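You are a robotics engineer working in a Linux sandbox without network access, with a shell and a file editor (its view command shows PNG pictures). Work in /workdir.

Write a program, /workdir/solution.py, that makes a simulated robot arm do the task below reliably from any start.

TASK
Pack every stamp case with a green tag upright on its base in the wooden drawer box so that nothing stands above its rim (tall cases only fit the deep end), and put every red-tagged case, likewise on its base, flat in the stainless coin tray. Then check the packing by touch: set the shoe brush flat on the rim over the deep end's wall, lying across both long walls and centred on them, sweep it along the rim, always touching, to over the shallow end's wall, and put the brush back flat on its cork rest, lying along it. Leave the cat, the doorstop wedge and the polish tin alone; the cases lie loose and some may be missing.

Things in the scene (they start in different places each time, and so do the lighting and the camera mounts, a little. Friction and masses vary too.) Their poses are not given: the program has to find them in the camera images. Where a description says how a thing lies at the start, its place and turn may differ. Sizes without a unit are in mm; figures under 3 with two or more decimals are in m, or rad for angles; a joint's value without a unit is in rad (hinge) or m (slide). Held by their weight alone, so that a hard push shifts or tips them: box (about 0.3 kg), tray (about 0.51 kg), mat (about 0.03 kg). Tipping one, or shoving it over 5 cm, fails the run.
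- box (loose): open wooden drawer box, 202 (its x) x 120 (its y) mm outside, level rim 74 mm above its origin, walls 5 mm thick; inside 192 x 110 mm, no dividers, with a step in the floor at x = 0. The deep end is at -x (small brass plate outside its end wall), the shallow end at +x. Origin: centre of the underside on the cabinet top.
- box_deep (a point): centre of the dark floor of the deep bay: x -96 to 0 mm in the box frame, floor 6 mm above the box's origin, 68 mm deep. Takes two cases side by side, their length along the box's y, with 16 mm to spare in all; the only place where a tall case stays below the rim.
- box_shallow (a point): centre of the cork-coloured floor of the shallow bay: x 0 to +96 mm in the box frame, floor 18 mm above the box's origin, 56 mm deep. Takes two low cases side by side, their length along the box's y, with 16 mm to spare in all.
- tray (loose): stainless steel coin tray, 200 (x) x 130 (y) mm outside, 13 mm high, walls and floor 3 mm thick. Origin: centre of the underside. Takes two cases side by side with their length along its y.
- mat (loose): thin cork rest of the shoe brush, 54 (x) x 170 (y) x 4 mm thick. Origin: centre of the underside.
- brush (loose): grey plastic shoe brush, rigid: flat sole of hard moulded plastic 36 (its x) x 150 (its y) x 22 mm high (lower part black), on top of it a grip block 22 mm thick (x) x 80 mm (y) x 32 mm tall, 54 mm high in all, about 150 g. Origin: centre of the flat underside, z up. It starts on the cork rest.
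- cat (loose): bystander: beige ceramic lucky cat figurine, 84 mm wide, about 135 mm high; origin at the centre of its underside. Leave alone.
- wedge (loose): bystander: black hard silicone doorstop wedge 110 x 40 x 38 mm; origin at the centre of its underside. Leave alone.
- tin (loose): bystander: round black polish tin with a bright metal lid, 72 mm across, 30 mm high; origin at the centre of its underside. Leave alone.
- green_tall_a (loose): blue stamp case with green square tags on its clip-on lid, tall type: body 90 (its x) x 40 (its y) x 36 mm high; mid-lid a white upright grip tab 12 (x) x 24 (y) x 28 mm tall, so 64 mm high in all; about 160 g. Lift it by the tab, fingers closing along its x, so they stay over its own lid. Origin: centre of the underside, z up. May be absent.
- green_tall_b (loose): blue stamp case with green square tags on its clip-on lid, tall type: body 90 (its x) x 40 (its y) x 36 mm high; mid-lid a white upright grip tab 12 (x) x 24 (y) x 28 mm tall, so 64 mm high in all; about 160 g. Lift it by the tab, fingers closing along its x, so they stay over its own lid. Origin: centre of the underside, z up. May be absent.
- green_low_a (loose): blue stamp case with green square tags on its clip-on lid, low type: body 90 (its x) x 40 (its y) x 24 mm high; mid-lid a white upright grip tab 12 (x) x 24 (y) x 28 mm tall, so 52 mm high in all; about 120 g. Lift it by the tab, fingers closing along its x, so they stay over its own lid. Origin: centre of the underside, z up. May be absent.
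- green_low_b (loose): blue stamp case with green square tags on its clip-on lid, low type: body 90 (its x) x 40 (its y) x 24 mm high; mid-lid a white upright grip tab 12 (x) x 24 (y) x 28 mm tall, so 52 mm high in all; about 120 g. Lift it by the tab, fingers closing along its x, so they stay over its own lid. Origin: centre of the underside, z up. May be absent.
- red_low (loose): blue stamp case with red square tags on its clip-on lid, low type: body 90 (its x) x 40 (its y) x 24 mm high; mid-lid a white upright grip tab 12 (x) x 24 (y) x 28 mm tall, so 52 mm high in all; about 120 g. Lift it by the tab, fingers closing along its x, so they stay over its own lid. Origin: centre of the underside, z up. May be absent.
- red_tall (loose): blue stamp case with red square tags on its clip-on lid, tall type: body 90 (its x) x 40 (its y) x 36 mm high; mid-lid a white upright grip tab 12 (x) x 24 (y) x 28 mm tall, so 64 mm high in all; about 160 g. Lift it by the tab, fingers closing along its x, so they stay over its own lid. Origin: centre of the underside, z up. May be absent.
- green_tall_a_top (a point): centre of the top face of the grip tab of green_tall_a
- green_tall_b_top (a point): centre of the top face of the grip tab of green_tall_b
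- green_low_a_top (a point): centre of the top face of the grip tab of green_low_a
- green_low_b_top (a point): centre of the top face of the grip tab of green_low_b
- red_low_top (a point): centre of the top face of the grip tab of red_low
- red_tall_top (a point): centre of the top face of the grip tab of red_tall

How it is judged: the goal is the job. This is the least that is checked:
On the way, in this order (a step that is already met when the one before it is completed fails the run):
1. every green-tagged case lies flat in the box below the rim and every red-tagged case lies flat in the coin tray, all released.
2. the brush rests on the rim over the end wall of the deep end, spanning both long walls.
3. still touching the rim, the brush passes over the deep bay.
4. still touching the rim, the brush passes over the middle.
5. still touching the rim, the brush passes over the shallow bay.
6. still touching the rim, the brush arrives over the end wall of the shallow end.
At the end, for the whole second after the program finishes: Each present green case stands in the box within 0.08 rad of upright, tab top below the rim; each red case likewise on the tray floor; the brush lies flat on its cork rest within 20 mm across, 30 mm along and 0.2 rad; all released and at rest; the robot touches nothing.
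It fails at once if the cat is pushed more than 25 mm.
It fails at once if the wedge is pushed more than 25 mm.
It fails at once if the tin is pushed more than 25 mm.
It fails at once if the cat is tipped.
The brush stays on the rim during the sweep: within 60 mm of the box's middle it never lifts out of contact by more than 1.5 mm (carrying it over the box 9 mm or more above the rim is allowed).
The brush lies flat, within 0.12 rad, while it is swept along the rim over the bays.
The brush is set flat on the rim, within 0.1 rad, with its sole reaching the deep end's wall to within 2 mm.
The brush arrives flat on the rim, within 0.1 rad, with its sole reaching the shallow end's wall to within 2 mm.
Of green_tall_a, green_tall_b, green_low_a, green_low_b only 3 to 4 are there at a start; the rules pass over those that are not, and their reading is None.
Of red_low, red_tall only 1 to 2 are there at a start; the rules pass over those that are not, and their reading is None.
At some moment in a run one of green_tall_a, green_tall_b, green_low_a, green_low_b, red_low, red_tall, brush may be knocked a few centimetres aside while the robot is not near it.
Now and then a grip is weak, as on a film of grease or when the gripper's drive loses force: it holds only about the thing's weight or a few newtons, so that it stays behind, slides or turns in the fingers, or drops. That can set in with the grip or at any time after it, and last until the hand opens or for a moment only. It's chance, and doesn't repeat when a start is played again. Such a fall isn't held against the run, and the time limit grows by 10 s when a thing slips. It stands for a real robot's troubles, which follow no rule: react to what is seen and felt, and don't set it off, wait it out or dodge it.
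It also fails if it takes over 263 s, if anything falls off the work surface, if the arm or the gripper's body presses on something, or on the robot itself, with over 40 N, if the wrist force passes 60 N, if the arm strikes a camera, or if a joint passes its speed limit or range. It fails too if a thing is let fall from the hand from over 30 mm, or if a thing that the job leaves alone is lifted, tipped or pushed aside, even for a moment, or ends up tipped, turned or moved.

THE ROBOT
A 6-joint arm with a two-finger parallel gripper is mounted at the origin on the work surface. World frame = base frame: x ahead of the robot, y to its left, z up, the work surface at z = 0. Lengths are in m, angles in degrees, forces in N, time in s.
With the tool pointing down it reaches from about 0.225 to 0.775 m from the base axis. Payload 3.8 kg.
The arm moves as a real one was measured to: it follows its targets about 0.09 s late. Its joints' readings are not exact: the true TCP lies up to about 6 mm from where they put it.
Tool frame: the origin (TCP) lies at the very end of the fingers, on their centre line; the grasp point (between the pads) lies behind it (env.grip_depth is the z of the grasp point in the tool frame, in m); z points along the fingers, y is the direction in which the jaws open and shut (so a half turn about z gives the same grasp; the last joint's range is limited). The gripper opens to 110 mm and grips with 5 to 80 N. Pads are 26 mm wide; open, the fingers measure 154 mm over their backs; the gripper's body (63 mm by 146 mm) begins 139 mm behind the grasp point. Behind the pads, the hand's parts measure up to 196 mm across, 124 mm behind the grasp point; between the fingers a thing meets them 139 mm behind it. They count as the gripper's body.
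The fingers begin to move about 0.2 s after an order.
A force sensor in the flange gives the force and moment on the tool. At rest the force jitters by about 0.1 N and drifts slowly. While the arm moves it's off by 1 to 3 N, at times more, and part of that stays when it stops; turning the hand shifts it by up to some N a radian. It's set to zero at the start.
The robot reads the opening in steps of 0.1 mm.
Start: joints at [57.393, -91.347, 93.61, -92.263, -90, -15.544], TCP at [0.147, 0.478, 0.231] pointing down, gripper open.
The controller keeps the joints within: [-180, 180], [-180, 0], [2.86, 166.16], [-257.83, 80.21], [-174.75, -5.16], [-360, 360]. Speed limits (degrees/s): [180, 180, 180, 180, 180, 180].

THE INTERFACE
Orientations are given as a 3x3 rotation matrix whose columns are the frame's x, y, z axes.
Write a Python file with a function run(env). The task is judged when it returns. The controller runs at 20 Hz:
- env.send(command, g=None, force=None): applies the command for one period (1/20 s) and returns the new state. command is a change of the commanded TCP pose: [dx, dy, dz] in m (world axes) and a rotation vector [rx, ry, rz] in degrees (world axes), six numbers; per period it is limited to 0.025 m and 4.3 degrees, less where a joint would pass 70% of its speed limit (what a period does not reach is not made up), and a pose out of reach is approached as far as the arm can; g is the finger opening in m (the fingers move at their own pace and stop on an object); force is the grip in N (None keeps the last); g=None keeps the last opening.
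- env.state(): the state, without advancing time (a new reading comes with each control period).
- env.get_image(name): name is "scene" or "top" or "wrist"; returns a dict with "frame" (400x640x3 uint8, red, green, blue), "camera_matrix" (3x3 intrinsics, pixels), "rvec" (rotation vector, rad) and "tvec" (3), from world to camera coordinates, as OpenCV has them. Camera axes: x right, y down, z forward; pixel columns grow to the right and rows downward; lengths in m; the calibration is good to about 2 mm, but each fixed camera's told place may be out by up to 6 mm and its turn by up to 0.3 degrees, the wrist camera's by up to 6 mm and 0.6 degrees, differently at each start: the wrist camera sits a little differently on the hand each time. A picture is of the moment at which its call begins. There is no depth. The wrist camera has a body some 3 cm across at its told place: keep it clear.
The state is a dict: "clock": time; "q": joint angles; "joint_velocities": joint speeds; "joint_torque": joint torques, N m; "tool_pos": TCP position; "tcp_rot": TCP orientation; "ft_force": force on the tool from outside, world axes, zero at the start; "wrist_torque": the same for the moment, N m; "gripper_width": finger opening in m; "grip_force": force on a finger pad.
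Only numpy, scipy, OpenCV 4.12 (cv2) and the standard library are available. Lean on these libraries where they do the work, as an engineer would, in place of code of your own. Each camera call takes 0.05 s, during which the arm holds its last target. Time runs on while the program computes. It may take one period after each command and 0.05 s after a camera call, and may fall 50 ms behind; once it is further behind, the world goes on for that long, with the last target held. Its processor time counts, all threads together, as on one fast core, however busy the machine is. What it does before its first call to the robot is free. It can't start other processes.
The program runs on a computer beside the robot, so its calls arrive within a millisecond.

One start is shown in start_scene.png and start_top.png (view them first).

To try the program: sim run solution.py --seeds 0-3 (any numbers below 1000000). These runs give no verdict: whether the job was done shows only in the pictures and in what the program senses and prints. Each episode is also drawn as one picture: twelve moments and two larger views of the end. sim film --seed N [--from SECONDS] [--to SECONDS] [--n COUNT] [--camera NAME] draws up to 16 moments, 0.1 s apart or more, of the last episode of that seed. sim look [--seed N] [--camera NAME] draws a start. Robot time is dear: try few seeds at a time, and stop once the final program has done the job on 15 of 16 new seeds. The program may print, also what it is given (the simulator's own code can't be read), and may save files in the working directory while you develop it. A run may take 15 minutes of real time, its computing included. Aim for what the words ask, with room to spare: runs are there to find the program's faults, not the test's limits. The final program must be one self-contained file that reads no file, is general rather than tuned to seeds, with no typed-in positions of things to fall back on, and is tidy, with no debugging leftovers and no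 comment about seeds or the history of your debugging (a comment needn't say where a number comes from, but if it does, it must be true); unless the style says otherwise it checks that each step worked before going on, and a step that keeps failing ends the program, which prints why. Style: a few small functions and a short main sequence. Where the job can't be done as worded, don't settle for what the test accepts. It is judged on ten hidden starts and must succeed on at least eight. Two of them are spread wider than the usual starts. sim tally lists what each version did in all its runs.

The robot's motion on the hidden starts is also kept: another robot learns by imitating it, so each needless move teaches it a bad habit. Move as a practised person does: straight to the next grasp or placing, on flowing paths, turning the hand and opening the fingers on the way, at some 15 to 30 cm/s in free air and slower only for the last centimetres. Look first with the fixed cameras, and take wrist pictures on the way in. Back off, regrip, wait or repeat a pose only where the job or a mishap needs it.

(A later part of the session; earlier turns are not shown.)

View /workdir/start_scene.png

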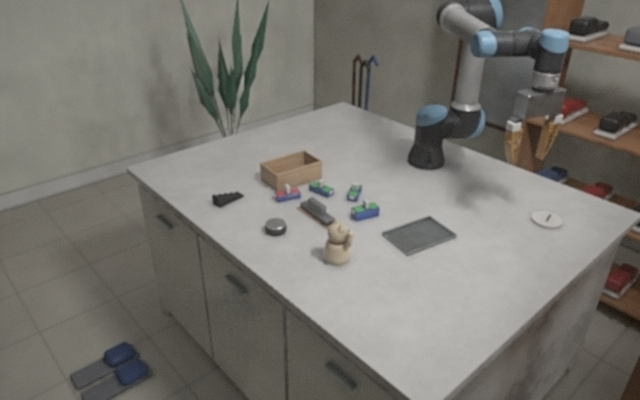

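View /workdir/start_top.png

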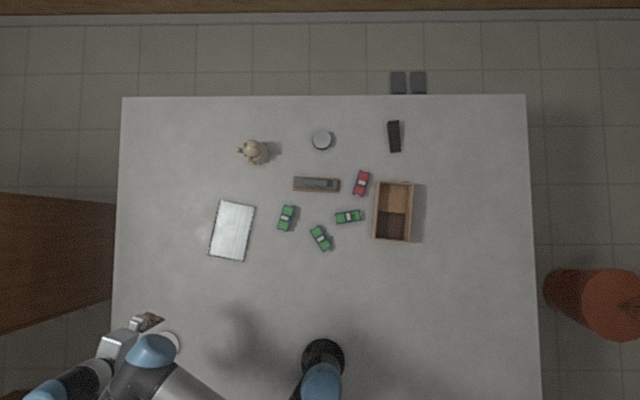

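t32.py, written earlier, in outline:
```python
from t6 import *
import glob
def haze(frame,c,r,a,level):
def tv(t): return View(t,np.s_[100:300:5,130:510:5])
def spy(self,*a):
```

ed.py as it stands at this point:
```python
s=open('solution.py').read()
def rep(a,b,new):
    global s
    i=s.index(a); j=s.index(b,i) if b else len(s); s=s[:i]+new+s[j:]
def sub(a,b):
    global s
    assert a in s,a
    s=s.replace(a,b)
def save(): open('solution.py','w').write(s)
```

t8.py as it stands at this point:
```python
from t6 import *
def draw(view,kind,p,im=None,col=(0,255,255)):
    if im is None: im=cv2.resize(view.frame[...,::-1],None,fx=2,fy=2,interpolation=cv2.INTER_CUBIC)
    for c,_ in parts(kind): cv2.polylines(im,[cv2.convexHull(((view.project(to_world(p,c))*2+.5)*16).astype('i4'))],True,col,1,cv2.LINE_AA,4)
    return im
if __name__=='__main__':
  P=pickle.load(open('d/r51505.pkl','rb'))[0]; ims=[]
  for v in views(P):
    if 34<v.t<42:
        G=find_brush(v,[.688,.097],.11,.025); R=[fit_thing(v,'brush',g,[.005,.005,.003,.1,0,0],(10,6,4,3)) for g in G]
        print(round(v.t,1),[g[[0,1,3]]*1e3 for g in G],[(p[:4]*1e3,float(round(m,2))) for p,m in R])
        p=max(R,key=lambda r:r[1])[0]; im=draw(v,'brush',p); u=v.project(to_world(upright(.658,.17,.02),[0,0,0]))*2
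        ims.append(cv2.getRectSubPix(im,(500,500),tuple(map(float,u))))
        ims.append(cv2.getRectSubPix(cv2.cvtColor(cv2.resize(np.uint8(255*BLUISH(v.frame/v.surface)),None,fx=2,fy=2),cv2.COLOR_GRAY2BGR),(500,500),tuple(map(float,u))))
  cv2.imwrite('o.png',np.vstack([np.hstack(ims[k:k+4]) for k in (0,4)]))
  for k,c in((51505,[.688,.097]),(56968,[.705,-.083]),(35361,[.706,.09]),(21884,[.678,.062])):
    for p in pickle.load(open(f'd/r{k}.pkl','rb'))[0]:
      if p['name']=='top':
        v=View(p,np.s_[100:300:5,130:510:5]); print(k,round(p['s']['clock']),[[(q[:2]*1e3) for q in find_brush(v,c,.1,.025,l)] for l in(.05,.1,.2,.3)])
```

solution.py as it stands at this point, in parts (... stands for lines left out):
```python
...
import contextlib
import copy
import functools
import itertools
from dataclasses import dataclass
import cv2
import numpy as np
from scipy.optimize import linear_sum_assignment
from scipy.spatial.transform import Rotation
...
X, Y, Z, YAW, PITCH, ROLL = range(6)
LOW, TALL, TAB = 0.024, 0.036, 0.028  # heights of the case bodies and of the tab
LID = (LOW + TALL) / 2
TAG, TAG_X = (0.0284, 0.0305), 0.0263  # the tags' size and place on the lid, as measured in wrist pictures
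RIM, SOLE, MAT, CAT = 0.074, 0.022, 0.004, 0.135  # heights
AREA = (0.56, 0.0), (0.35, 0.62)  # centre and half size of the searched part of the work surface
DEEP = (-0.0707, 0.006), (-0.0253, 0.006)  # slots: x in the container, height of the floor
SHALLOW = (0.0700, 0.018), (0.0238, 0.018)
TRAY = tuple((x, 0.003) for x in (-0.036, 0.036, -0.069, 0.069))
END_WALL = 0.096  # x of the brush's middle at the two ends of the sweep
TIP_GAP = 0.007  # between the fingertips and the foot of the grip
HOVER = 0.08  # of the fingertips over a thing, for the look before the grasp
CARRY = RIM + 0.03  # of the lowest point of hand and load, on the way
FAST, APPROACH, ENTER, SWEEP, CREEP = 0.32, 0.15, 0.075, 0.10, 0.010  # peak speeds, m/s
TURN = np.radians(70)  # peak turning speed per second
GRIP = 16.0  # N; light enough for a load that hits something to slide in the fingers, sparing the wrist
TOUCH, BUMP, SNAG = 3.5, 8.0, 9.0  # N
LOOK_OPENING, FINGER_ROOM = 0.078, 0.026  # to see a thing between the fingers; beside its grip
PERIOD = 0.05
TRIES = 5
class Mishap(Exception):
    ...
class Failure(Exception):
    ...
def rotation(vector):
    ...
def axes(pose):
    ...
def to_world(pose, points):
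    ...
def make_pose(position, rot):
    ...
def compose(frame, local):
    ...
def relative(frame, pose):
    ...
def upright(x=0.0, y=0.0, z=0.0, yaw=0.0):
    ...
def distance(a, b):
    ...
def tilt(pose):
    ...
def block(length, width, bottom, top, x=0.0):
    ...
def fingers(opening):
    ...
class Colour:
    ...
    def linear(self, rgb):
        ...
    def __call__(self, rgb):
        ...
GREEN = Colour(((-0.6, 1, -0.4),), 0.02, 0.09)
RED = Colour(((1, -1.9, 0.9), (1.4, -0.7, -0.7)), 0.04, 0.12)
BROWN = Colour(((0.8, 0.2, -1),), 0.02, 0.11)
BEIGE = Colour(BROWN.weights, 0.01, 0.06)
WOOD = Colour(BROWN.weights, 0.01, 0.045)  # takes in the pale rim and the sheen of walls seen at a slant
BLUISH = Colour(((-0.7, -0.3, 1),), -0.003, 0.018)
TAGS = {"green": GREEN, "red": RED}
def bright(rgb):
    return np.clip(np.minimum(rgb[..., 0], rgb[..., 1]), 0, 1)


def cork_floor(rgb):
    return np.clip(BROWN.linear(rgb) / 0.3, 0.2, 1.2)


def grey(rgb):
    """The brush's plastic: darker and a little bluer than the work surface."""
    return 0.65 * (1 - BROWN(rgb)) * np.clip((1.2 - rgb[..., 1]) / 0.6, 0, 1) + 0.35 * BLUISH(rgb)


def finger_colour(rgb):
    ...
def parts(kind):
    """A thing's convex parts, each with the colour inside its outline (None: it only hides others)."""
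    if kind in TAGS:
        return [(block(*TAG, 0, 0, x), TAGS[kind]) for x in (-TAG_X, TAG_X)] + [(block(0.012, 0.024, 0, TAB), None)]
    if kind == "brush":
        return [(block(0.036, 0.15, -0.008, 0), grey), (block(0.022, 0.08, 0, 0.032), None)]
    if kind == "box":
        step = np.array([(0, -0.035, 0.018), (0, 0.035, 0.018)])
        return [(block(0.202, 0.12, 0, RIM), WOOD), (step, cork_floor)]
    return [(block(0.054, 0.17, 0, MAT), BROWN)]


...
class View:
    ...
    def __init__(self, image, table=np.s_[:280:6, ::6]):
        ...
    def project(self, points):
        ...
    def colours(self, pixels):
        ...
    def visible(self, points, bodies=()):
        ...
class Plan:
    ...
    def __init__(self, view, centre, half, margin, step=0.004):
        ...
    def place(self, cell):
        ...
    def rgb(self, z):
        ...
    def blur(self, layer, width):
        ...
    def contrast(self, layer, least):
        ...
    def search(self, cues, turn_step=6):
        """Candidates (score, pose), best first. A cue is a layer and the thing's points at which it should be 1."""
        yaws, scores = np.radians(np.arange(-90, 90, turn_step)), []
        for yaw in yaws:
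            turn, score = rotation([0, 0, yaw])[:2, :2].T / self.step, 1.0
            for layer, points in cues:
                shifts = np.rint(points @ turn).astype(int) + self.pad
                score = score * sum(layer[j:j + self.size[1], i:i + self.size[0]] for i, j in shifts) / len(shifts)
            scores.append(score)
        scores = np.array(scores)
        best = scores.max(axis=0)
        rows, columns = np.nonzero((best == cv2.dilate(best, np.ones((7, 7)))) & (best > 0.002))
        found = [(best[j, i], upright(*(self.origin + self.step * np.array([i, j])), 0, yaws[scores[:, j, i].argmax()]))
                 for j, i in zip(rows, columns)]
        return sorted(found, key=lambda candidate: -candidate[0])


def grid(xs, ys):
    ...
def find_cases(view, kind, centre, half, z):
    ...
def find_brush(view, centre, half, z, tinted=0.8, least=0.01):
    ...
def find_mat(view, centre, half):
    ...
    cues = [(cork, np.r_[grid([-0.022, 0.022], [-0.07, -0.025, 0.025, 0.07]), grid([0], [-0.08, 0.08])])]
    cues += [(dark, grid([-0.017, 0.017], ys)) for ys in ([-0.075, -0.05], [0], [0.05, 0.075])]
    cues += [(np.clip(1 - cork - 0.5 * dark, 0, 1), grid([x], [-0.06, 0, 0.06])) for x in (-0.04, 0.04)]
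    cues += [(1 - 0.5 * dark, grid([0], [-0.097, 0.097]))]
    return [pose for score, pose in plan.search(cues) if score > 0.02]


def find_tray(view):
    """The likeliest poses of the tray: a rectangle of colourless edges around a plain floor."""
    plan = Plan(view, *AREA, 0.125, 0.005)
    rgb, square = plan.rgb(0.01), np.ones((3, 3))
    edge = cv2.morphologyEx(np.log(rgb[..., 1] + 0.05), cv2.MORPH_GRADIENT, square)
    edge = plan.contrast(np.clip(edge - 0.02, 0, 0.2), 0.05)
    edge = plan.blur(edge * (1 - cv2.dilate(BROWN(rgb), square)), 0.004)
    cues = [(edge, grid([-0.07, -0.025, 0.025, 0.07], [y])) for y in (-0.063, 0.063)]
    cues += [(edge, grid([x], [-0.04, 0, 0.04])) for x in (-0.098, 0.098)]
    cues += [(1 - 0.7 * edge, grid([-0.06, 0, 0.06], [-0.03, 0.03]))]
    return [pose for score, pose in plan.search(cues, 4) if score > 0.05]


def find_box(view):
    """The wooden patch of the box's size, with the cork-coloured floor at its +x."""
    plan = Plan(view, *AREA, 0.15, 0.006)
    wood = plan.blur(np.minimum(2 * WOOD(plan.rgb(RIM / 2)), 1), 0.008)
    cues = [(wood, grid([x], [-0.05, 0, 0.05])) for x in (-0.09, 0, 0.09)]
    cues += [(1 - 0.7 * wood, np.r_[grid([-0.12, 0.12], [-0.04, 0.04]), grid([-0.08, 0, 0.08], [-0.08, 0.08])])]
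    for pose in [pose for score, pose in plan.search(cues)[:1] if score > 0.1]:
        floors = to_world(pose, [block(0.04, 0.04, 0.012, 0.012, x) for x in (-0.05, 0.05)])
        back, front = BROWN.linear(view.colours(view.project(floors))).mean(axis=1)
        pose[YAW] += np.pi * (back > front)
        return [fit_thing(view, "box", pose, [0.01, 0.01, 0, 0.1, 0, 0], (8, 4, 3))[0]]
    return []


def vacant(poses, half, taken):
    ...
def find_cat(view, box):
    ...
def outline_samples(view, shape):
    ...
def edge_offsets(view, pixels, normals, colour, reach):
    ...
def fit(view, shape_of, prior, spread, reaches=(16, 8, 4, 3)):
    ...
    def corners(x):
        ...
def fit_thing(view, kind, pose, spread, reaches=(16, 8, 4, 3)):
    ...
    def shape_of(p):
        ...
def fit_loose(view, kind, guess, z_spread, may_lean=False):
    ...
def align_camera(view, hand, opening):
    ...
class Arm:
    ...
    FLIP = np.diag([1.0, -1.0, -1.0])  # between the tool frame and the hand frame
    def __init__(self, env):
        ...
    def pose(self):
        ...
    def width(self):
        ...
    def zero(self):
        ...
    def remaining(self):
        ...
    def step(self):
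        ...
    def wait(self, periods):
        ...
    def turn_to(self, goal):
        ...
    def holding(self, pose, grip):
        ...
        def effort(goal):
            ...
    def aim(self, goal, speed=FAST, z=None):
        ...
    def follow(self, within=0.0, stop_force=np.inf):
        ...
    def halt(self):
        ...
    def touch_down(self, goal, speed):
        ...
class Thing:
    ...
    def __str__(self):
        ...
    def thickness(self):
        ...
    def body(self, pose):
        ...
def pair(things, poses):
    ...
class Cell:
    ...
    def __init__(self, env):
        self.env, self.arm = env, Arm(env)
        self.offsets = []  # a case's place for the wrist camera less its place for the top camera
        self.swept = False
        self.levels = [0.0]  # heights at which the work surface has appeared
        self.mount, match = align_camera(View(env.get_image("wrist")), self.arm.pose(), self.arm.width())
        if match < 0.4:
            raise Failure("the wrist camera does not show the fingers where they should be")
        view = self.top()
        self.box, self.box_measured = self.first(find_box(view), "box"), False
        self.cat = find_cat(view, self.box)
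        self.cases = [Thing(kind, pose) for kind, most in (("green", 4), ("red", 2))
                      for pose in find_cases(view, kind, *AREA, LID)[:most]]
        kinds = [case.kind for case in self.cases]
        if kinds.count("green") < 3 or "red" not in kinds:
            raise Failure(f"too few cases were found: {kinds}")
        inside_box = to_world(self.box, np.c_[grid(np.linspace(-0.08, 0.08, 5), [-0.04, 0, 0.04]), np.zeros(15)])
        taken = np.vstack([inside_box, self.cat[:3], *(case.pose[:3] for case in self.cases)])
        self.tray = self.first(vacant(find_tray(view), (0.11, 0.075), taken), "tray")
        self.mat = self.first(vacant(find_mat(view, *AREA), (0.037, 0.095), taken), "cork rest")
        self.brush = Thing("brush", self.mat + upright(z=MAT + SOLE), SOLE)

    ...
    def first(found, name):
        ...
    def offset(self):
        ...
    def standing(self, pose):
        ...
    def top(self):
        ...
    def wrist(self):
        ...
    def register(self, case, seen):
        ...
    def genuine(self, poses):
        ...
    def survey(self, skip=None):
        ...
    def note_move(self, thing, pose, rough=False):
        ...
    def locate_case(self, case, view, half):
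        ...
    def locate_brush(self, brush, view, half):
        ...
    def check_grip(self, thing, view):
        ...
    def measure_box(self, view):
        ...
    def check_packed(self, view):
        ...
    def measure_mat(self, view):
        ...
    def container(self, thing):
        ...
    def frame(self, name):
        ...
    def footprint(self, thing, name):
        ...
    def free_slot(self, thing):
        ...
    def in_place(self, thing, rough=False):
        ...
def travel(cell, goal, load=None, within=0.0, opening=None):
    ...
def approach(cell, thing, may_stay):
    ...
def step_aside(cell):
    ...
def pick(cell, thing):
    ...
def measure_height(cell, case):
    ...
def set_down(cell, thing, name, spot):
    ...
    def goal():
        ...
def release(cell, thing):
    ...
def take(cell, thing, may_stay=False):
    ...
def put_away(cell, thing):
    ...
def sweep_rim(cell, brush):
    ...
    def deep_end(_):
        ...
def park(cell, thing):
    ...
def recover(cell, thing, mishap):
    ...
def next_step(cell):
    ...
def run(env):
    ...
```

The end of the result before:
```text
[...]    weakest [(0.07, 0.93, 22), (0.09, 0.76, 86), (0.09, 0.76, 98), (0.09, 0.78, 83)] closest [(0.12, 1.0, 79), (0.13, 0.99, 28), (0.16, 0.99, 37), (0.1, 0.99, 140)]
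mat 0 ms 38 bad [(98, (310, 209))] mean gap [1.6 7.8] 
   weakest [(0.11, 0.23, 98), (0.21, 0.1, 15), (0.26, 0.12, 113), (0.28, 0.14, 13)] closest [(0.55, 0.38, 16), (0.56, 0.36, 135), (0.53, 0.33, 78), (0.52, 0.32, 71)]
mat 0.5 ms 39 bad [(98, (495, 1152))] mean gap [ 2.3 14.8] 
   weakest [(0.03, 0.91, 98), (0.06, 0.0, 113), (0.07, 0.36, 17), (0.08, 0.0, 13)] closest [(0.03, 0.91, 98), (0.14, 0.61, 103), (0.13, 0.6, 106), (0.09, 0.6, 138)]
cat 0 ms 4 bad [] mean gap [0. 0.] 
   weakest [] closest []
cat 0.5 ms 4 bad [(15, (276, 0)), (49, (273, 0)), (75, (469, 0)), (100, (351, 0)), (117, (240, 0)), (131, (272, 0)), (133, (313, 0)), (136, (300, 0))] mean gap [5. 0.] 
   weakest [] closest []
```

```bash
cd /workdir; cat > t37.py <<'E'
from t32 import *
TR=pickle.load(open('truth.pkl','rb')); rows=[]
for a in (0,.5):
  ims=[]
  for n in (25,40,45,106,22,43,130,48,59,1,2,4):
    t=TOPS[n]; v=tv(t); p=TR[n]['tray']
    if a: v=tv(dict(t,frame=haze(t['frame'],v.project(p[:3]),60,a,v.surface*1.05)))
    xs,ys=np.meshgrid(np.arange(-.15,.15,.001),np.arange(-.11,.11,.001))
    rgb=v.colours(v.project(to_world(p,np.dstack([xs,ys,0*xs+.01]))))
    im=np.uint8(np.clip((rgb[...,::-1]-1)*250+170,0,255))
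    for x in(-100,100):
        for y in(-65,65): cv2.circle(im,(150+x,110+y),2,(0,0,255),-1)
    ims.append(im)
  rows+=[np.hstack(ims[:6]),np.hstack(ims[6:])]
cv2.imwrite('o.png',np.vstack(rows))
E
python3 t37.py
```

View /workdir/o.png

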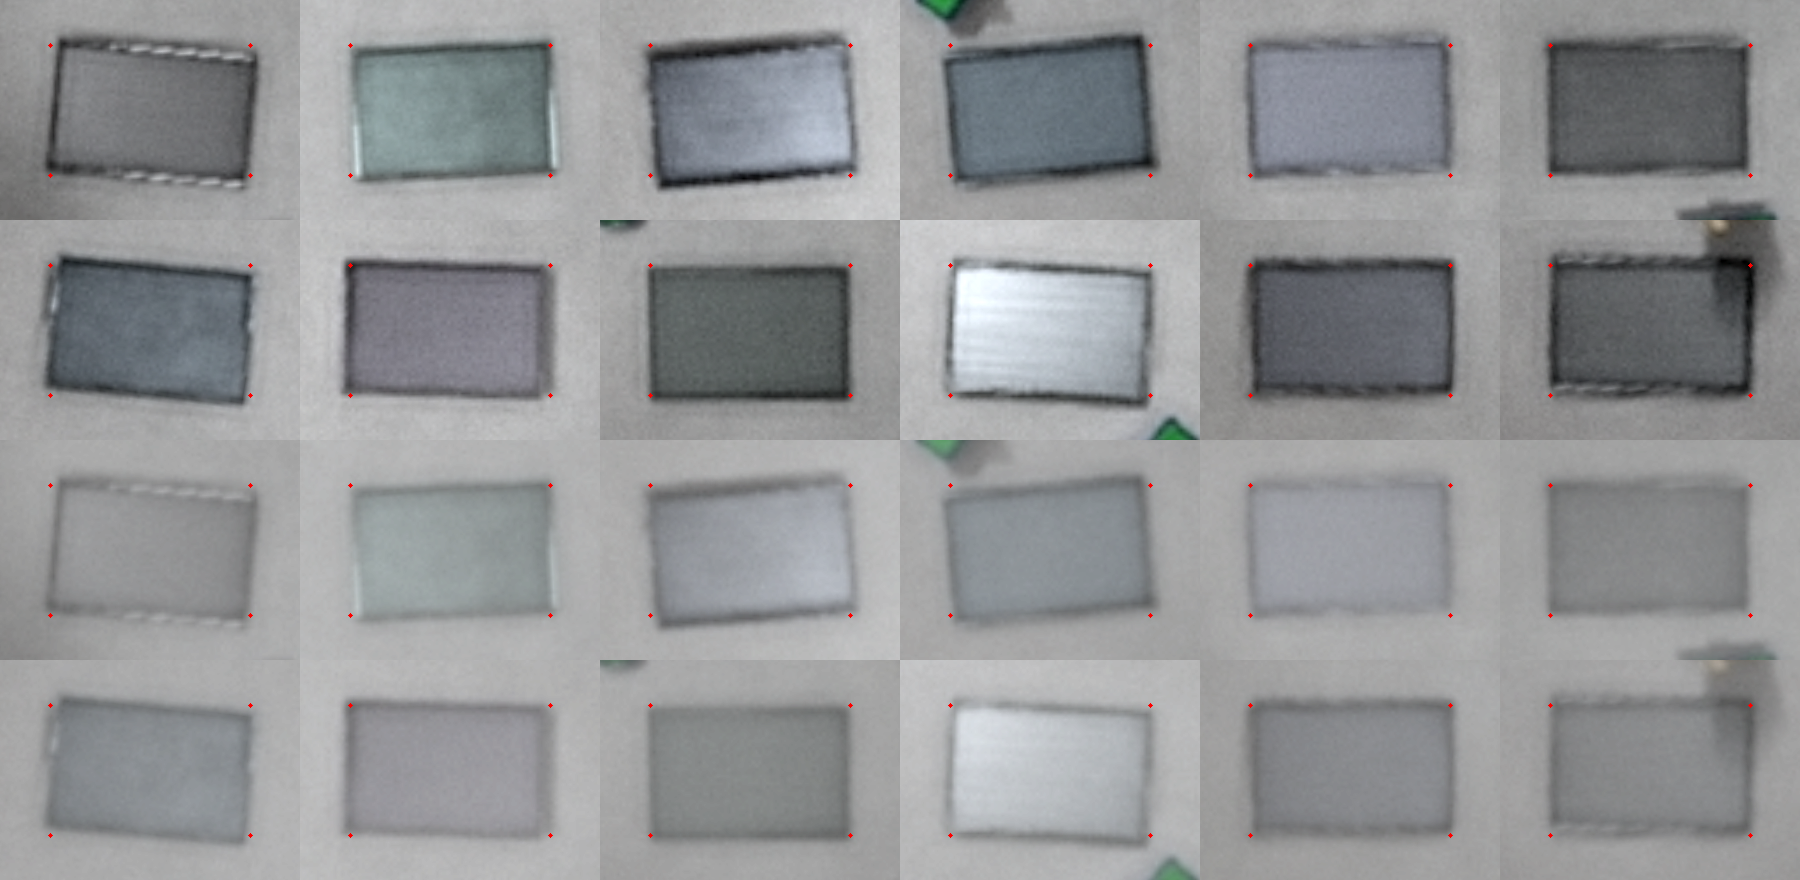

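```bash
cd /workdir; python3 - <<'E'
from ed import *
rep('def find_tray','def find_box','''def find_tray(view):
    """The likeliest poses of the tray: a rectangle of straight edges, however faint, around a plain floor."""
    plan = Plan(view, *AREA, 0.125, 0.005)
    dy, dx = np.gradient(plan.blur(np.log(plan.rgb(0.01)[..., 1] + 0.05), 0.003))
    straight, diagonal, strength = (plan.blur(layer, 0.004) for layer in (dx * dx - dy * dy, 2 * dx * dy, dx * dx + dy * dy))
    scale = strength + 0.008 ** 2
    plain = 1 - 0.5 * strength / (strength + 0.03 ** 2)

    def cues(yaw):
        facing = (straight * float(np.cos(2 * yaw)) + diagonal * float(np.sin(2 * yaw))) / scale
        ends, sides = np.maximum(facing, 0), np.maximum(-facing, 0)
        return [*((sides, grid(np.linspace(-0.085, 0.085, 6), [y])) for y in (-0.064, 0.064)),
                *((ends, grid([x], np.linspace(-0.05, 0.05, 4))) for x in (-0.099, 0.099)),
                (plain, grid([-0.06, 0, 0.06], [-0.03, 0.03]))]

    return [pose for score, pose in plan.search(cues, 5) if score > 0.05]


''')
sub('''        """Candidates (score, pose), best first. A cue is a layer and the thing's points at which it should be 1."""
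''','''        """Candidates (score, pose), best first.

        A cue is a layer and the thing's points at which it should be 1. The cues may be a function of the turn."""
''')
sub('for layer, points in cues:','for layer, points in cues(yaw) if callable(cues) else cues:')
sub('''    return [(block(0.054, 0.17, 0, MAT), BROWN)]''','''    if kind == "tray":
        return [(block(0.2, 0.13, 0, 0.013), steel)]
    return [(block(0.054, 0.17, 0, MAT), BROWN)]''')
sub('''def grey(rgb):''','''def steel(rgb):
    """The tray's walls are darker than the work surface, whatever its floor mirrors."""
    return 4 * (1 - rgb[..., 1])


def grey(rgb):''')
save()
E
python3 t36.py tray; cat > t38.py <<'E'
from t32 import *
TR=pickle.load(open('truth.pkl','rb')); ims=[]; R=[]
for n,(t,tr) in enumerate(zip(TOPS,TR)):
    v=tv(t); p=[q for q in find_tray(v) if distance(q,tr['tray'])<.03][0]
    q,m=fit_thing(v,'tray',p,[.004,.004,0,.06,0,0],(4,3,3)); R.append((distance(p,q)*1e3,abs(p[3]-q[3])*1e3,m*100))
    xs,ys=np.meshgrid(np.arange(-.12,.12,.0015),np.arange(-.09,.09,.0015))
    im=np.uint8(np.clip((v.colours(v.project(to_world(q,np.dstack([xs,ys,0*xs+.01]))))[...,::-1]-1)*250+170,0,255))
    for x in(-66,67):
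        for y in(-43,43): cv2.circle(im,(80+x,60+y),1,(0,0,255),-1)
    ims.append(im)
print(np.percentile(R,[0,50,95,100],axis=0))
cv2.imwrite('o.png',np.vstack([np.hstack(ims[k:k+12]) for k in range(0,144,12)]))
E
python3 t38.py
```

View /workdir/o.png

```text
tray 0 ms 60 bad [(15, (11, 0)), (23, (14, 0)), (25, (14, 140)), (31, (11, 35)), (33, (14, 52)), (39, (14, 0)), (45, (7, 140)), (50, (11, 0)), (56, (11, 0)), (57, (11, 87)), (60, (11, 17)), (63, (14, 17)), (82, (11, 52)), (102, (15, 140)), (103, (11, 0)), (125, (14, 52)), (149, (11, 35))] mean gap [ 3.8 29.6] 
   weakest [(0.32, 0.0, 102), (0.34, 0.0, 63), (0.34, 0.0, 81), (0.37, 0.0, 33)] closest [(0.55, 0.2, 62), (0.53, 0.19, 24), (0.59, 0.19, 95), (0.44, 0.18, 41)]
tray 0.5 ms 59 bad [(15, (11, 0)), (25, (14, 140)), (31, (11, 35)), (33, (11, 52)), (37, (11, 52)), (39, (14, 0)), (45, (5, 140)), (82, (11, 52)), (103, (11, 0)), (125, (14, 52)), (149, (11, 52))] mean gap [ 3.5 30.9] 
   weakest [(0.24, 0.0, 102), (0.28, 0.0, 81), (0.32, 0.0, 76), (0.32, 0.0, 125)] closest [(0.36, 0.23, 41), (0.48, 0.2, 100), (0.35, 0.19, 37), (0.55, 0.19, 62)]
[[  0.3   0.2  68.8]
 [  3.2  21.2  91.7]
 [  9.7  55.1 100. ]
 [ 13.7  95.3 100. ]]
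```

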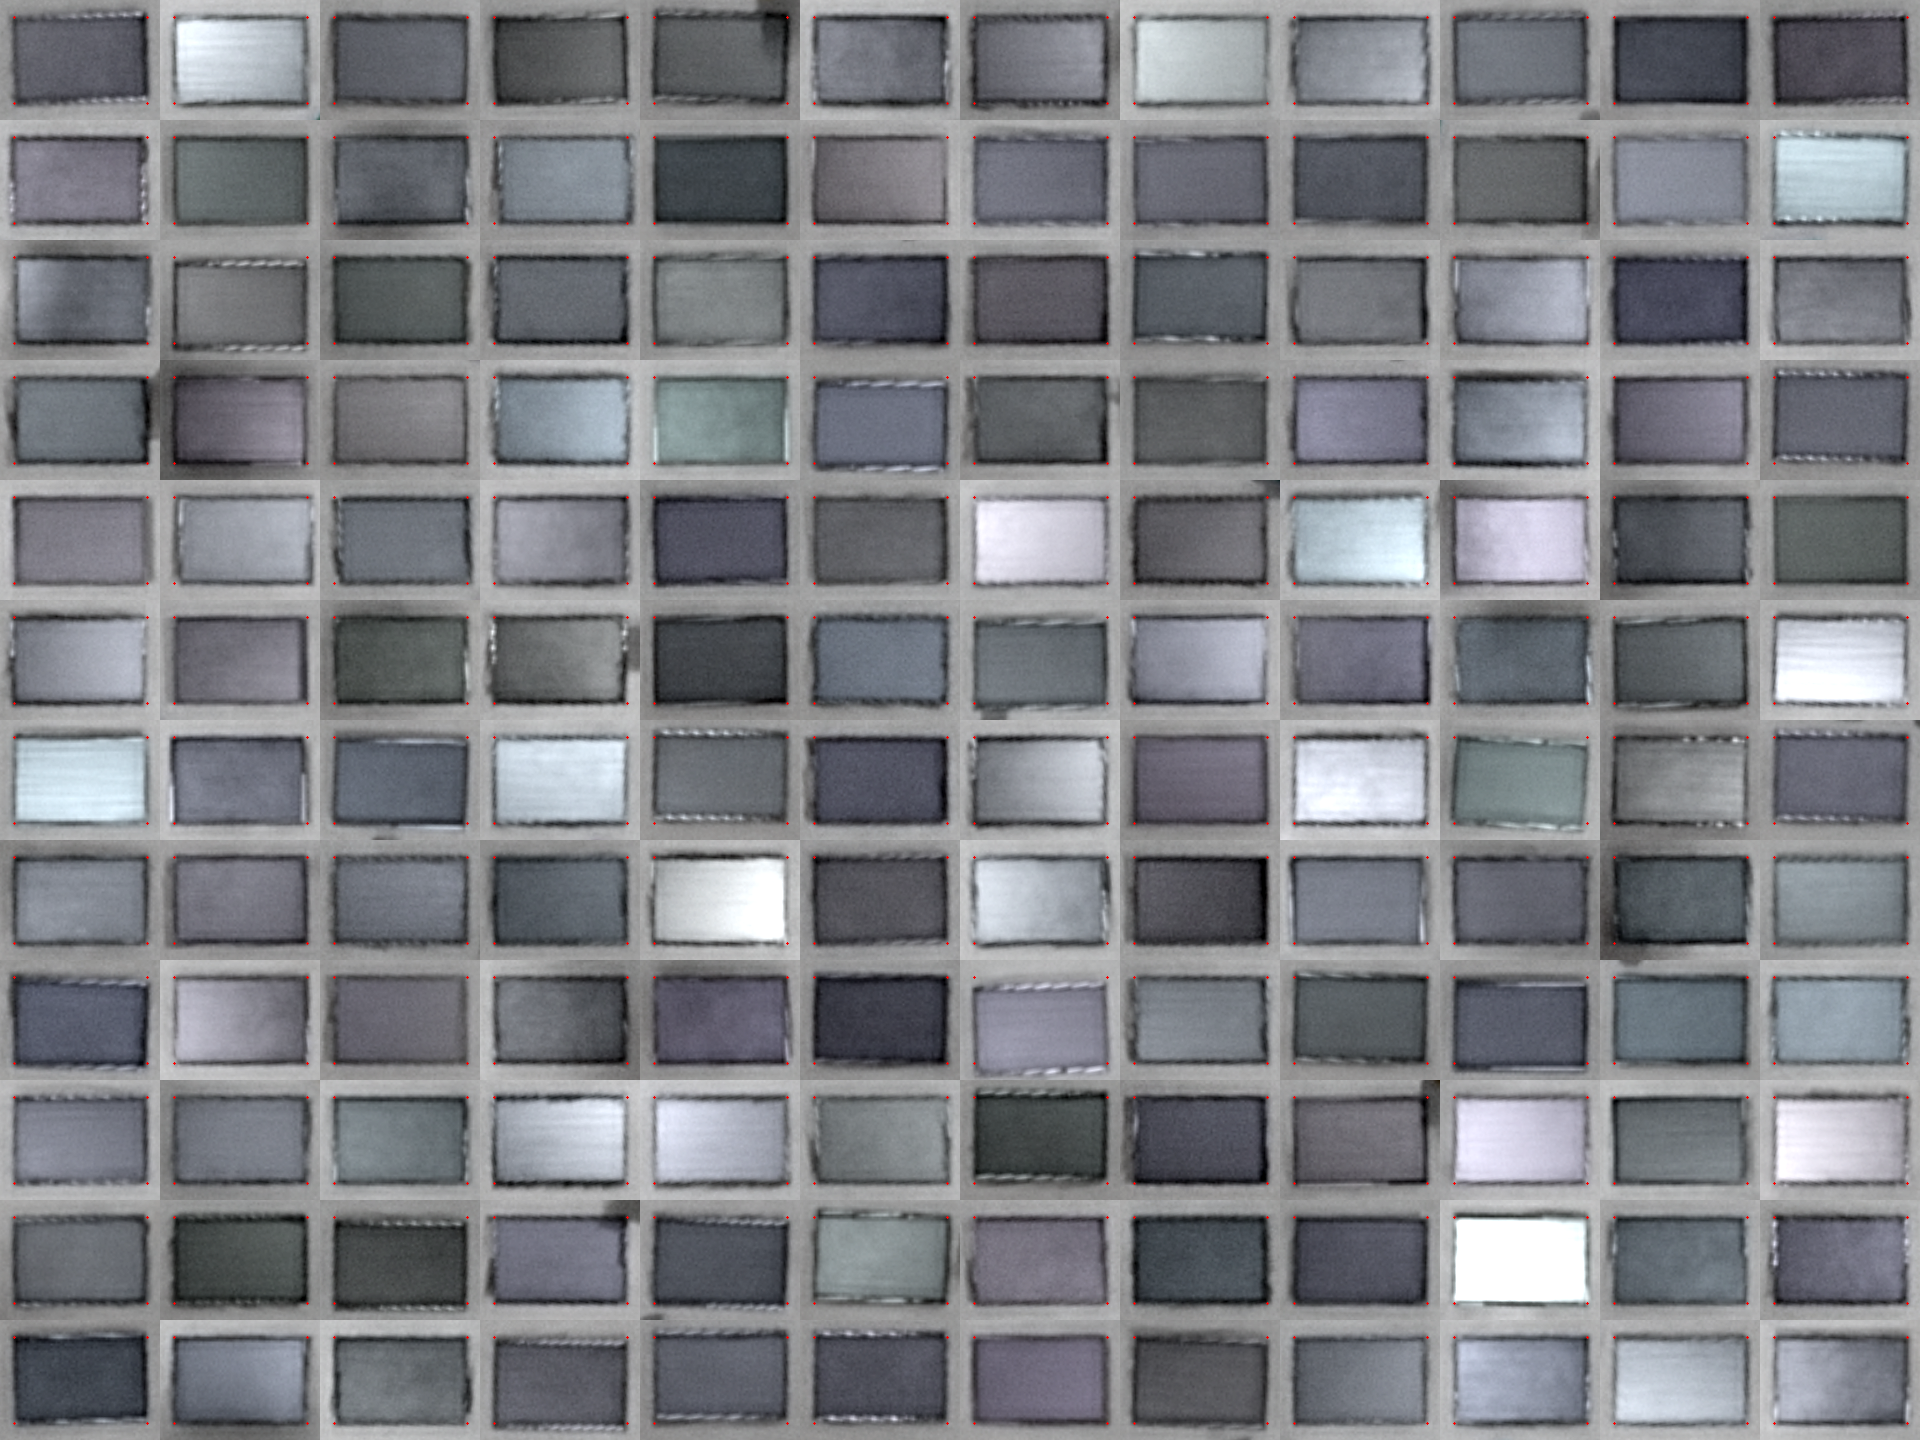

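```bash
cd /workdir; python3 - <<'E'
from ed import *
sub('''    straight, diagonal, strength = (plan.blur(layer, 0.004) for layer in (dx * dx - dy * dy, 2 * dx * dy, dx * dx + dy * dy))
    scale = strength + 0.008 ** 2
''','''    straight, diagonal, strength = (plan.blur(a, 0.004) for a in (dx * dx - dy * dy, 2 * dx * dy, dx * dx + dy * dy))
    scale = (strength + cv2.dilate(strength, np.ones((5, 5)))) / 2 + 0.008 ** 2
''')
sub('''        self.tray = self.first(vacant(find_tray(view), (0.11, 0.075), taken), "tray")
''','''        tray = self.first(vacant(find_tray(view), (0.11, 0.075), taken), "tray")
        self.tray = fit_thing(view, "tray", tray, [0.004, 0.004, 0, 0.06, 0, 0], (4, 3, 3))[0]
''')
save()
E
python3 t36.py tray; python3 t38.py
cat > t39.py <<'E'
# wrist steps on logged pictures, old and new colours, with and without haze
from t32 import *
import old,copy,glob,collections
rng=np.random.default_rng(0); R=collections.defaultdict(list)
class C(Cell):
    def __init__(s): s.cases=[]; s.levels=[0.]; s.mat=upright()
cell=C()
def hz(v,p,a):
    w=copy.copy(v); w.frame=haze(v.frame,v.project(p[:3])+rng.normal(size=2)*25,90,a,v.surface*1.05) if a else v.frame; return w
for f in sorted(glob.glob('d/r*.pkl')):
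    P=pickle.load(open(f,'rb'))[0]
    for v in views(P):
        if v.w>.06 and .095<v.hand[2]<.14:
            for k in TAGS:
                for g in old.find_cases(v,k,v.hand,.03,.03)[:1]:
                    p,m=old.fit_loose(v,k,g,.007)
                    if m<.8: continue
                    for a in (0,.55):
                        q=cell.locate_case(Thing(k,upright(p[0]+.005,p[1],.03)),hz(v,p,a),.09)
                        R['locate',k,a].append([np.nan]*3 if q is None else [distance(p,q)*1e3,(q[2]-p[2])*1e3,0])
            if abs(v.hand[2]-.112)<.012:
                p=cell.locate_brush(Thing('brush',upright(*v.hand[:2],.026)),v,.03)
                if p is not None and not any(old.find_cases(v,k,v.hand,.04,.03) for k in TAGS):
                    for a in (0,.4,.55):
                        q=cell.locate_brush(Thing('brush',p+upright(.005)),hz(v,p,a),.09)
                        R['locate','brush',a].append([np.nan]*3 if q is None else [distance(p,q)*1e3,0,0])
        e=compose(v.hand,upright(0,0,-.0068,np.pi/2))
        for name,ks,sp,re,th in (('grip',TAGS if v.w<.016 else ['brush'] if v.w<.026 else [],[.003,.003,.008,.02,0,0],(12,6,4,3),.45),('release',[*TAGS,'brush'] if .03<v.w<.052 and v.hand[2]<.06 else [],[.003,.003,.003,.04,.03,.05],(10,6,4,3),.35)):
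            for k in ks:
                if k=='brush' and name=='release' and (v.w<.041 or v.hand[2]>.036): continue
                p,m=old.fit_thing(v,k,e,sp,re)
                if m<.6: continue
                for a in (0,.55):
                    q,m=fit_thing(hz(v,p,a),k,e,sp,re); R[name,k,a].append([np.nan]*3 if m<th else [distance(p,q)*1e3,(q[2]-p[2])*1e3,m*100])
for k in sorted(R):
    r=np.array(R[k]); print(k,len(r),'lost',np.isnan(r[:,0]).sum(),'xy p50/max',np.nanpercentile(r[:,0],[50,95,100]),'z',np.nanpercentile(r[:,1],[0,50,100]),'match',np.nanpercentile(r[:,2],[0,50]))
E
python3 t39.py
```

```text
tray 0 ms 52 bad [(1, (11, 35)), (33, (11, 52)), (39, (11, 87)), (49, (11, 52)), (56, (11, 0)), (60, (11, 17)), (75, (11, 0))] mean gap [ 3.3 33.8] 
   weakest [(0.06, 0.0, 102), (0.09, 0.0, 63), (0.09, 0.0, 123), (0.1, 0.0, 76)] closest [(0.22, 0.0, 0), (0.28, 0.0, 1), (0.18, 0.0, 2), (0.41, 0.0, 3)]
tray 0.5 ms 54 bad [(1, (11, 35)), (8, (11, 52)), (14, (11, 87)), (15, (11, 87)), (25, (11, 140)), (33, (11, 52)), (39, (11, 87)), (54, (11, 0)), (56, (11, 0)), (60, (11, 17)), (75, (11, 0)), (80, (11, 0)), (82, (11, 35)), (88, (11, 35)), (97, (11, 52)), (125, (15, 52)), (133, (11, 17))] mean gap [ 3.1 33.9] 
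   weakest [(0.06, 0.0, 102), (0.09, 0.0, 63), (0.1, 0.0, 76), (0.1, 0.0, 123)] closest [(0.24, 0.0, 0), (0.33, 0.0, 1), (0.15, 0.0, 2), (0.46, 0.0, 3)]
[[  0.3   0.1  52.2]
 [  2.7  21.4  91.7]
 [  8.5  60.1 100. ]
 [ 10.2  95.7 100. ]]
('grip', 'brush', 0) 48 lost 0 xy p50/max [0. 0. 0.] z [0. 0. 0.] match [60.4 86.1]
('grip', 'brush', 0.55) 48 lost 0 xy p50/max [0.3 1.4 4. ] z [-0.7 -0.1  2.6] match [54.9 88.1]
('grip', 'green', 0) 148 lost 0 xy p50/max [0.  0.1 0.1] z [-0.3  0.   0.3] match [95.9 98. ]
('grip', 'green', 0.55) 148 lost 0 xy p50/max [0.1 0.2 0.2] z [-0.2  0.2  0.6] match [95.6 97.9]
('grip', 'red', 0) 30 lost 0 xy p50/max [0.2 0.6 0.6] z [-0.4  0.1  1.3] match [90.7 96.1]
('grip', 'red', 0.55) 30 lost 0 xy p50/max [0.3 0.7 0.8] z [-0.2  0.4  1.5] match [91.7 97.8]
('locate', 'brush', 0) 16 lost 0 xy p50/max [0.  0.2 0.5] z [0. 0. 0.] match [0. 0.]
('locate', 'brush', 0.4) 16 lost 2 xy p50/max [2.  2.9 3. ] z [0. 0. 0.] match [0. 0.]
('locate', 'brush', 0.55) 16 lost 5 xy p50/max [2.1 3.  3. ] z [0. 0. 0.] match [0. 0.]
('locate', 'green', 0) 68 lost 0 xy p50/max [0.  0.1 0.6] z [-0.3 -0.   2. ] match [0. 0.]
('locate', 'green', 0.55) 68 lost 0 xy p50/max [0.1 0.2 0.3] z [-0.5  0.3  1.1] match [0. 0.]
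('locate', 'red', 0) 31 lost 0 xy p50/max [0.1 0.4 0.7] z [-2.7 -1.  -0.4] match [0. 0.]
('locate', 'red', 0.55) 31 lost 0 xy p50/max [0.1 0.3 0.6] z [-2.4 -0.8  0.1] match [0. 0.]
('release', 'brush', 0) 17 lost 0 xy p50/max [0. 0. 0.] z [0. 0. 0.] match [82.5 88.8]
('release', 'brush', 0.55) 17 lost 0 xy p50/max [1.5 1.9 2. ] z [-5.3 -3.4  3. ] match [45.  67.1]
('release', 'green', 0) 139 lost 0 xy p50/max [0.  0.1 0.3] z [-0.3  0.   0.7] match [ 79. 100.]
('release', 'green', 0.55) 139 lost 0 xy p50/max [0.1 0.2 0.4] z [-0.4  0.2  0.8] match [ 62.3 100. ]
('release', 'red', 0) 60 lost 0 xy p50/max [0.1 0.2 0.4] z [-1.5 -0.4  0.3] match [ 98.3 100. ]
('release', 'red', 0.55) 60 lost 0 xy p50/max [0.1 0.3 0.4] z [-1.4 -0.3  0.3] match [ 98.3 100. ]
```

```bash
cd /workdir; python3 - <<'E'
from ed import *
sub('''    scale = (strength + cv2.dilate(strength, np.ones((5, 5)))) / 2 + 0.008 ** 2
''','''    scale = strength + 0.008 ** 2
''')
save()
E
cat > t40.py <<'E'
from t32 import *
import old,copy,glob,os
from t8 import draw
class C(Cell):
    def __init__(s): s.cases=[]; s.levels=[0.]; s.mat=upright()
cell=C()
if not os.path.exists('br.pkl'):
    B=[]
    for f in sorted(glob.glob('d/r*.pkl')):
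        for v in views(pickle.load(open(f,'rb'))[0]):
            if v.w>.06 and .09<v.hand[2]<.2:
                p=cell.locate_brush(Thing('brush',upright(*v.hand[:2],.026)),v,.13)
                if p is not None and v.visible(to_world(p,block(.036,.1,0,0))).all() and fit_loose(v,'brush',p,0)[1]>.75: B.append((f[3:-4],v,p))
    pickle.dump(B,open('br.pkl','wb'))
B=pickle.load(open('br.pkl','rb'))
if __name__=='__main__':
  print(len(B),sum(distance(p,v.hand)<.03 for k,v,p in B)); ims=[]
  for a in (0,.4,.55):
    rng=np.random.default_rng(0); out=[]; E=[]; T=0
    for k,v,p in B:
        w=copy.copy(v); w.frame=haze(v.frame,v.project(p[:3])+rng.normal(size=2)*25,90,a,v.surface*1.05) if a else v.frame
        t=time.time(); q=cell.locate_brush(Thing('brush',p+upright(.005)),w,.09); T+=time.time()-t
        if q is None or distance(p,q)>.005:
            G=find_brush(w,p,.09,.026,.8,0); s=[round(float(s),3) for s,g in SC if distance(g,p)<.012][:1]
            out.append((k,round(v.t),None if q is None else round(distance(p,q)*1e3),s,round(float(SC[0][0]),3) if SC else 0,round(float(fit_loose(w,'brush',p,0)[1]),2)))
            im=w.frame[...,::-1].copy(); ims.append(cv2.getRectSubPix(im,(320,300),tuple(map(float,v.project(p[:3])))))
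        else: E.append(distance(p,q)*1e3)
    print(a,'ms',round(T/len(B)*1e3),np.percentile(E,[50,95]),len(out),out)
  ims=(ims+[np.zeros((300,320,3),'u1')]*18)[:18]; cv2.imwrite('o.png',np.vstack([np.hstack(ims[k:k+6]) for k in (0,6,12)]))
E
python3 t40.py
```

View /workdir/o.png

```text
30 9
0 ms 63 [0.  0.3] 0 []
0.4 ms 106 [1.9 2.9] 10 [('31583', 17, None, [0.007], 0.007, 0.37), ('31583', 23, None, [0.006], 0.006, 0.46), ('31583', 25, None, [0.005], 0.006, 0.48), ('31583', 29, None, [0.007], 0.007, 0.48), ('31583', 31, None, [0.005], 0.005, 0.48), ('31583', 35, None, [0.007], 0.007, 0.5), ('31583', 41, None, [0.007], 0.007, 0.48), ('31583', 46, None, [0.006], 0.006, 0.52), ('31583', 48, None, [0.005], 0.005, 0.43), ('68079', 43, None, [0.045], 0.045, 0.44)]
0.55 ms 129 [2.5 3.5] 17 [('16712', 34, None, [0.042], 0.042, 0.51), ('18624', 24, None, [0.036], 0.036, 0.47), ('31583', 16, None, [0.006], 0.008, 0.23), ('31583', 17, None, [0.002], 0.004, 0.1), ('31583', 23, None, [0.003], 0.004, 0.27), ('31583', 25, None, [0.002], 0.004, 0.32), ('31583', 29, None, [0.002], 0.003, 0.35), ('31583', 31, None, [], 0.003, 0.23), ('31583', 35, None, [0.002], 0.003, 0.29), ('31583', 41, None, [0.002], 0.004, 0.17), ('31583', 46, None, [0.002], 0.004, 0.16), ('31583', 48, None, [0.002], 0.003, 0.18), ('31586', 8, None, [0.036], 0.036, 0.43), ('51505', 22, None, [0.048], 0.048, 0.46), ('51505', 37, None, [0.026], 0.026, 0.26), ('68079', 43, None, [0.018], 0.018, 0.22), ('69249', 18, None, [0.029], 0.031, 0.34)]
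```

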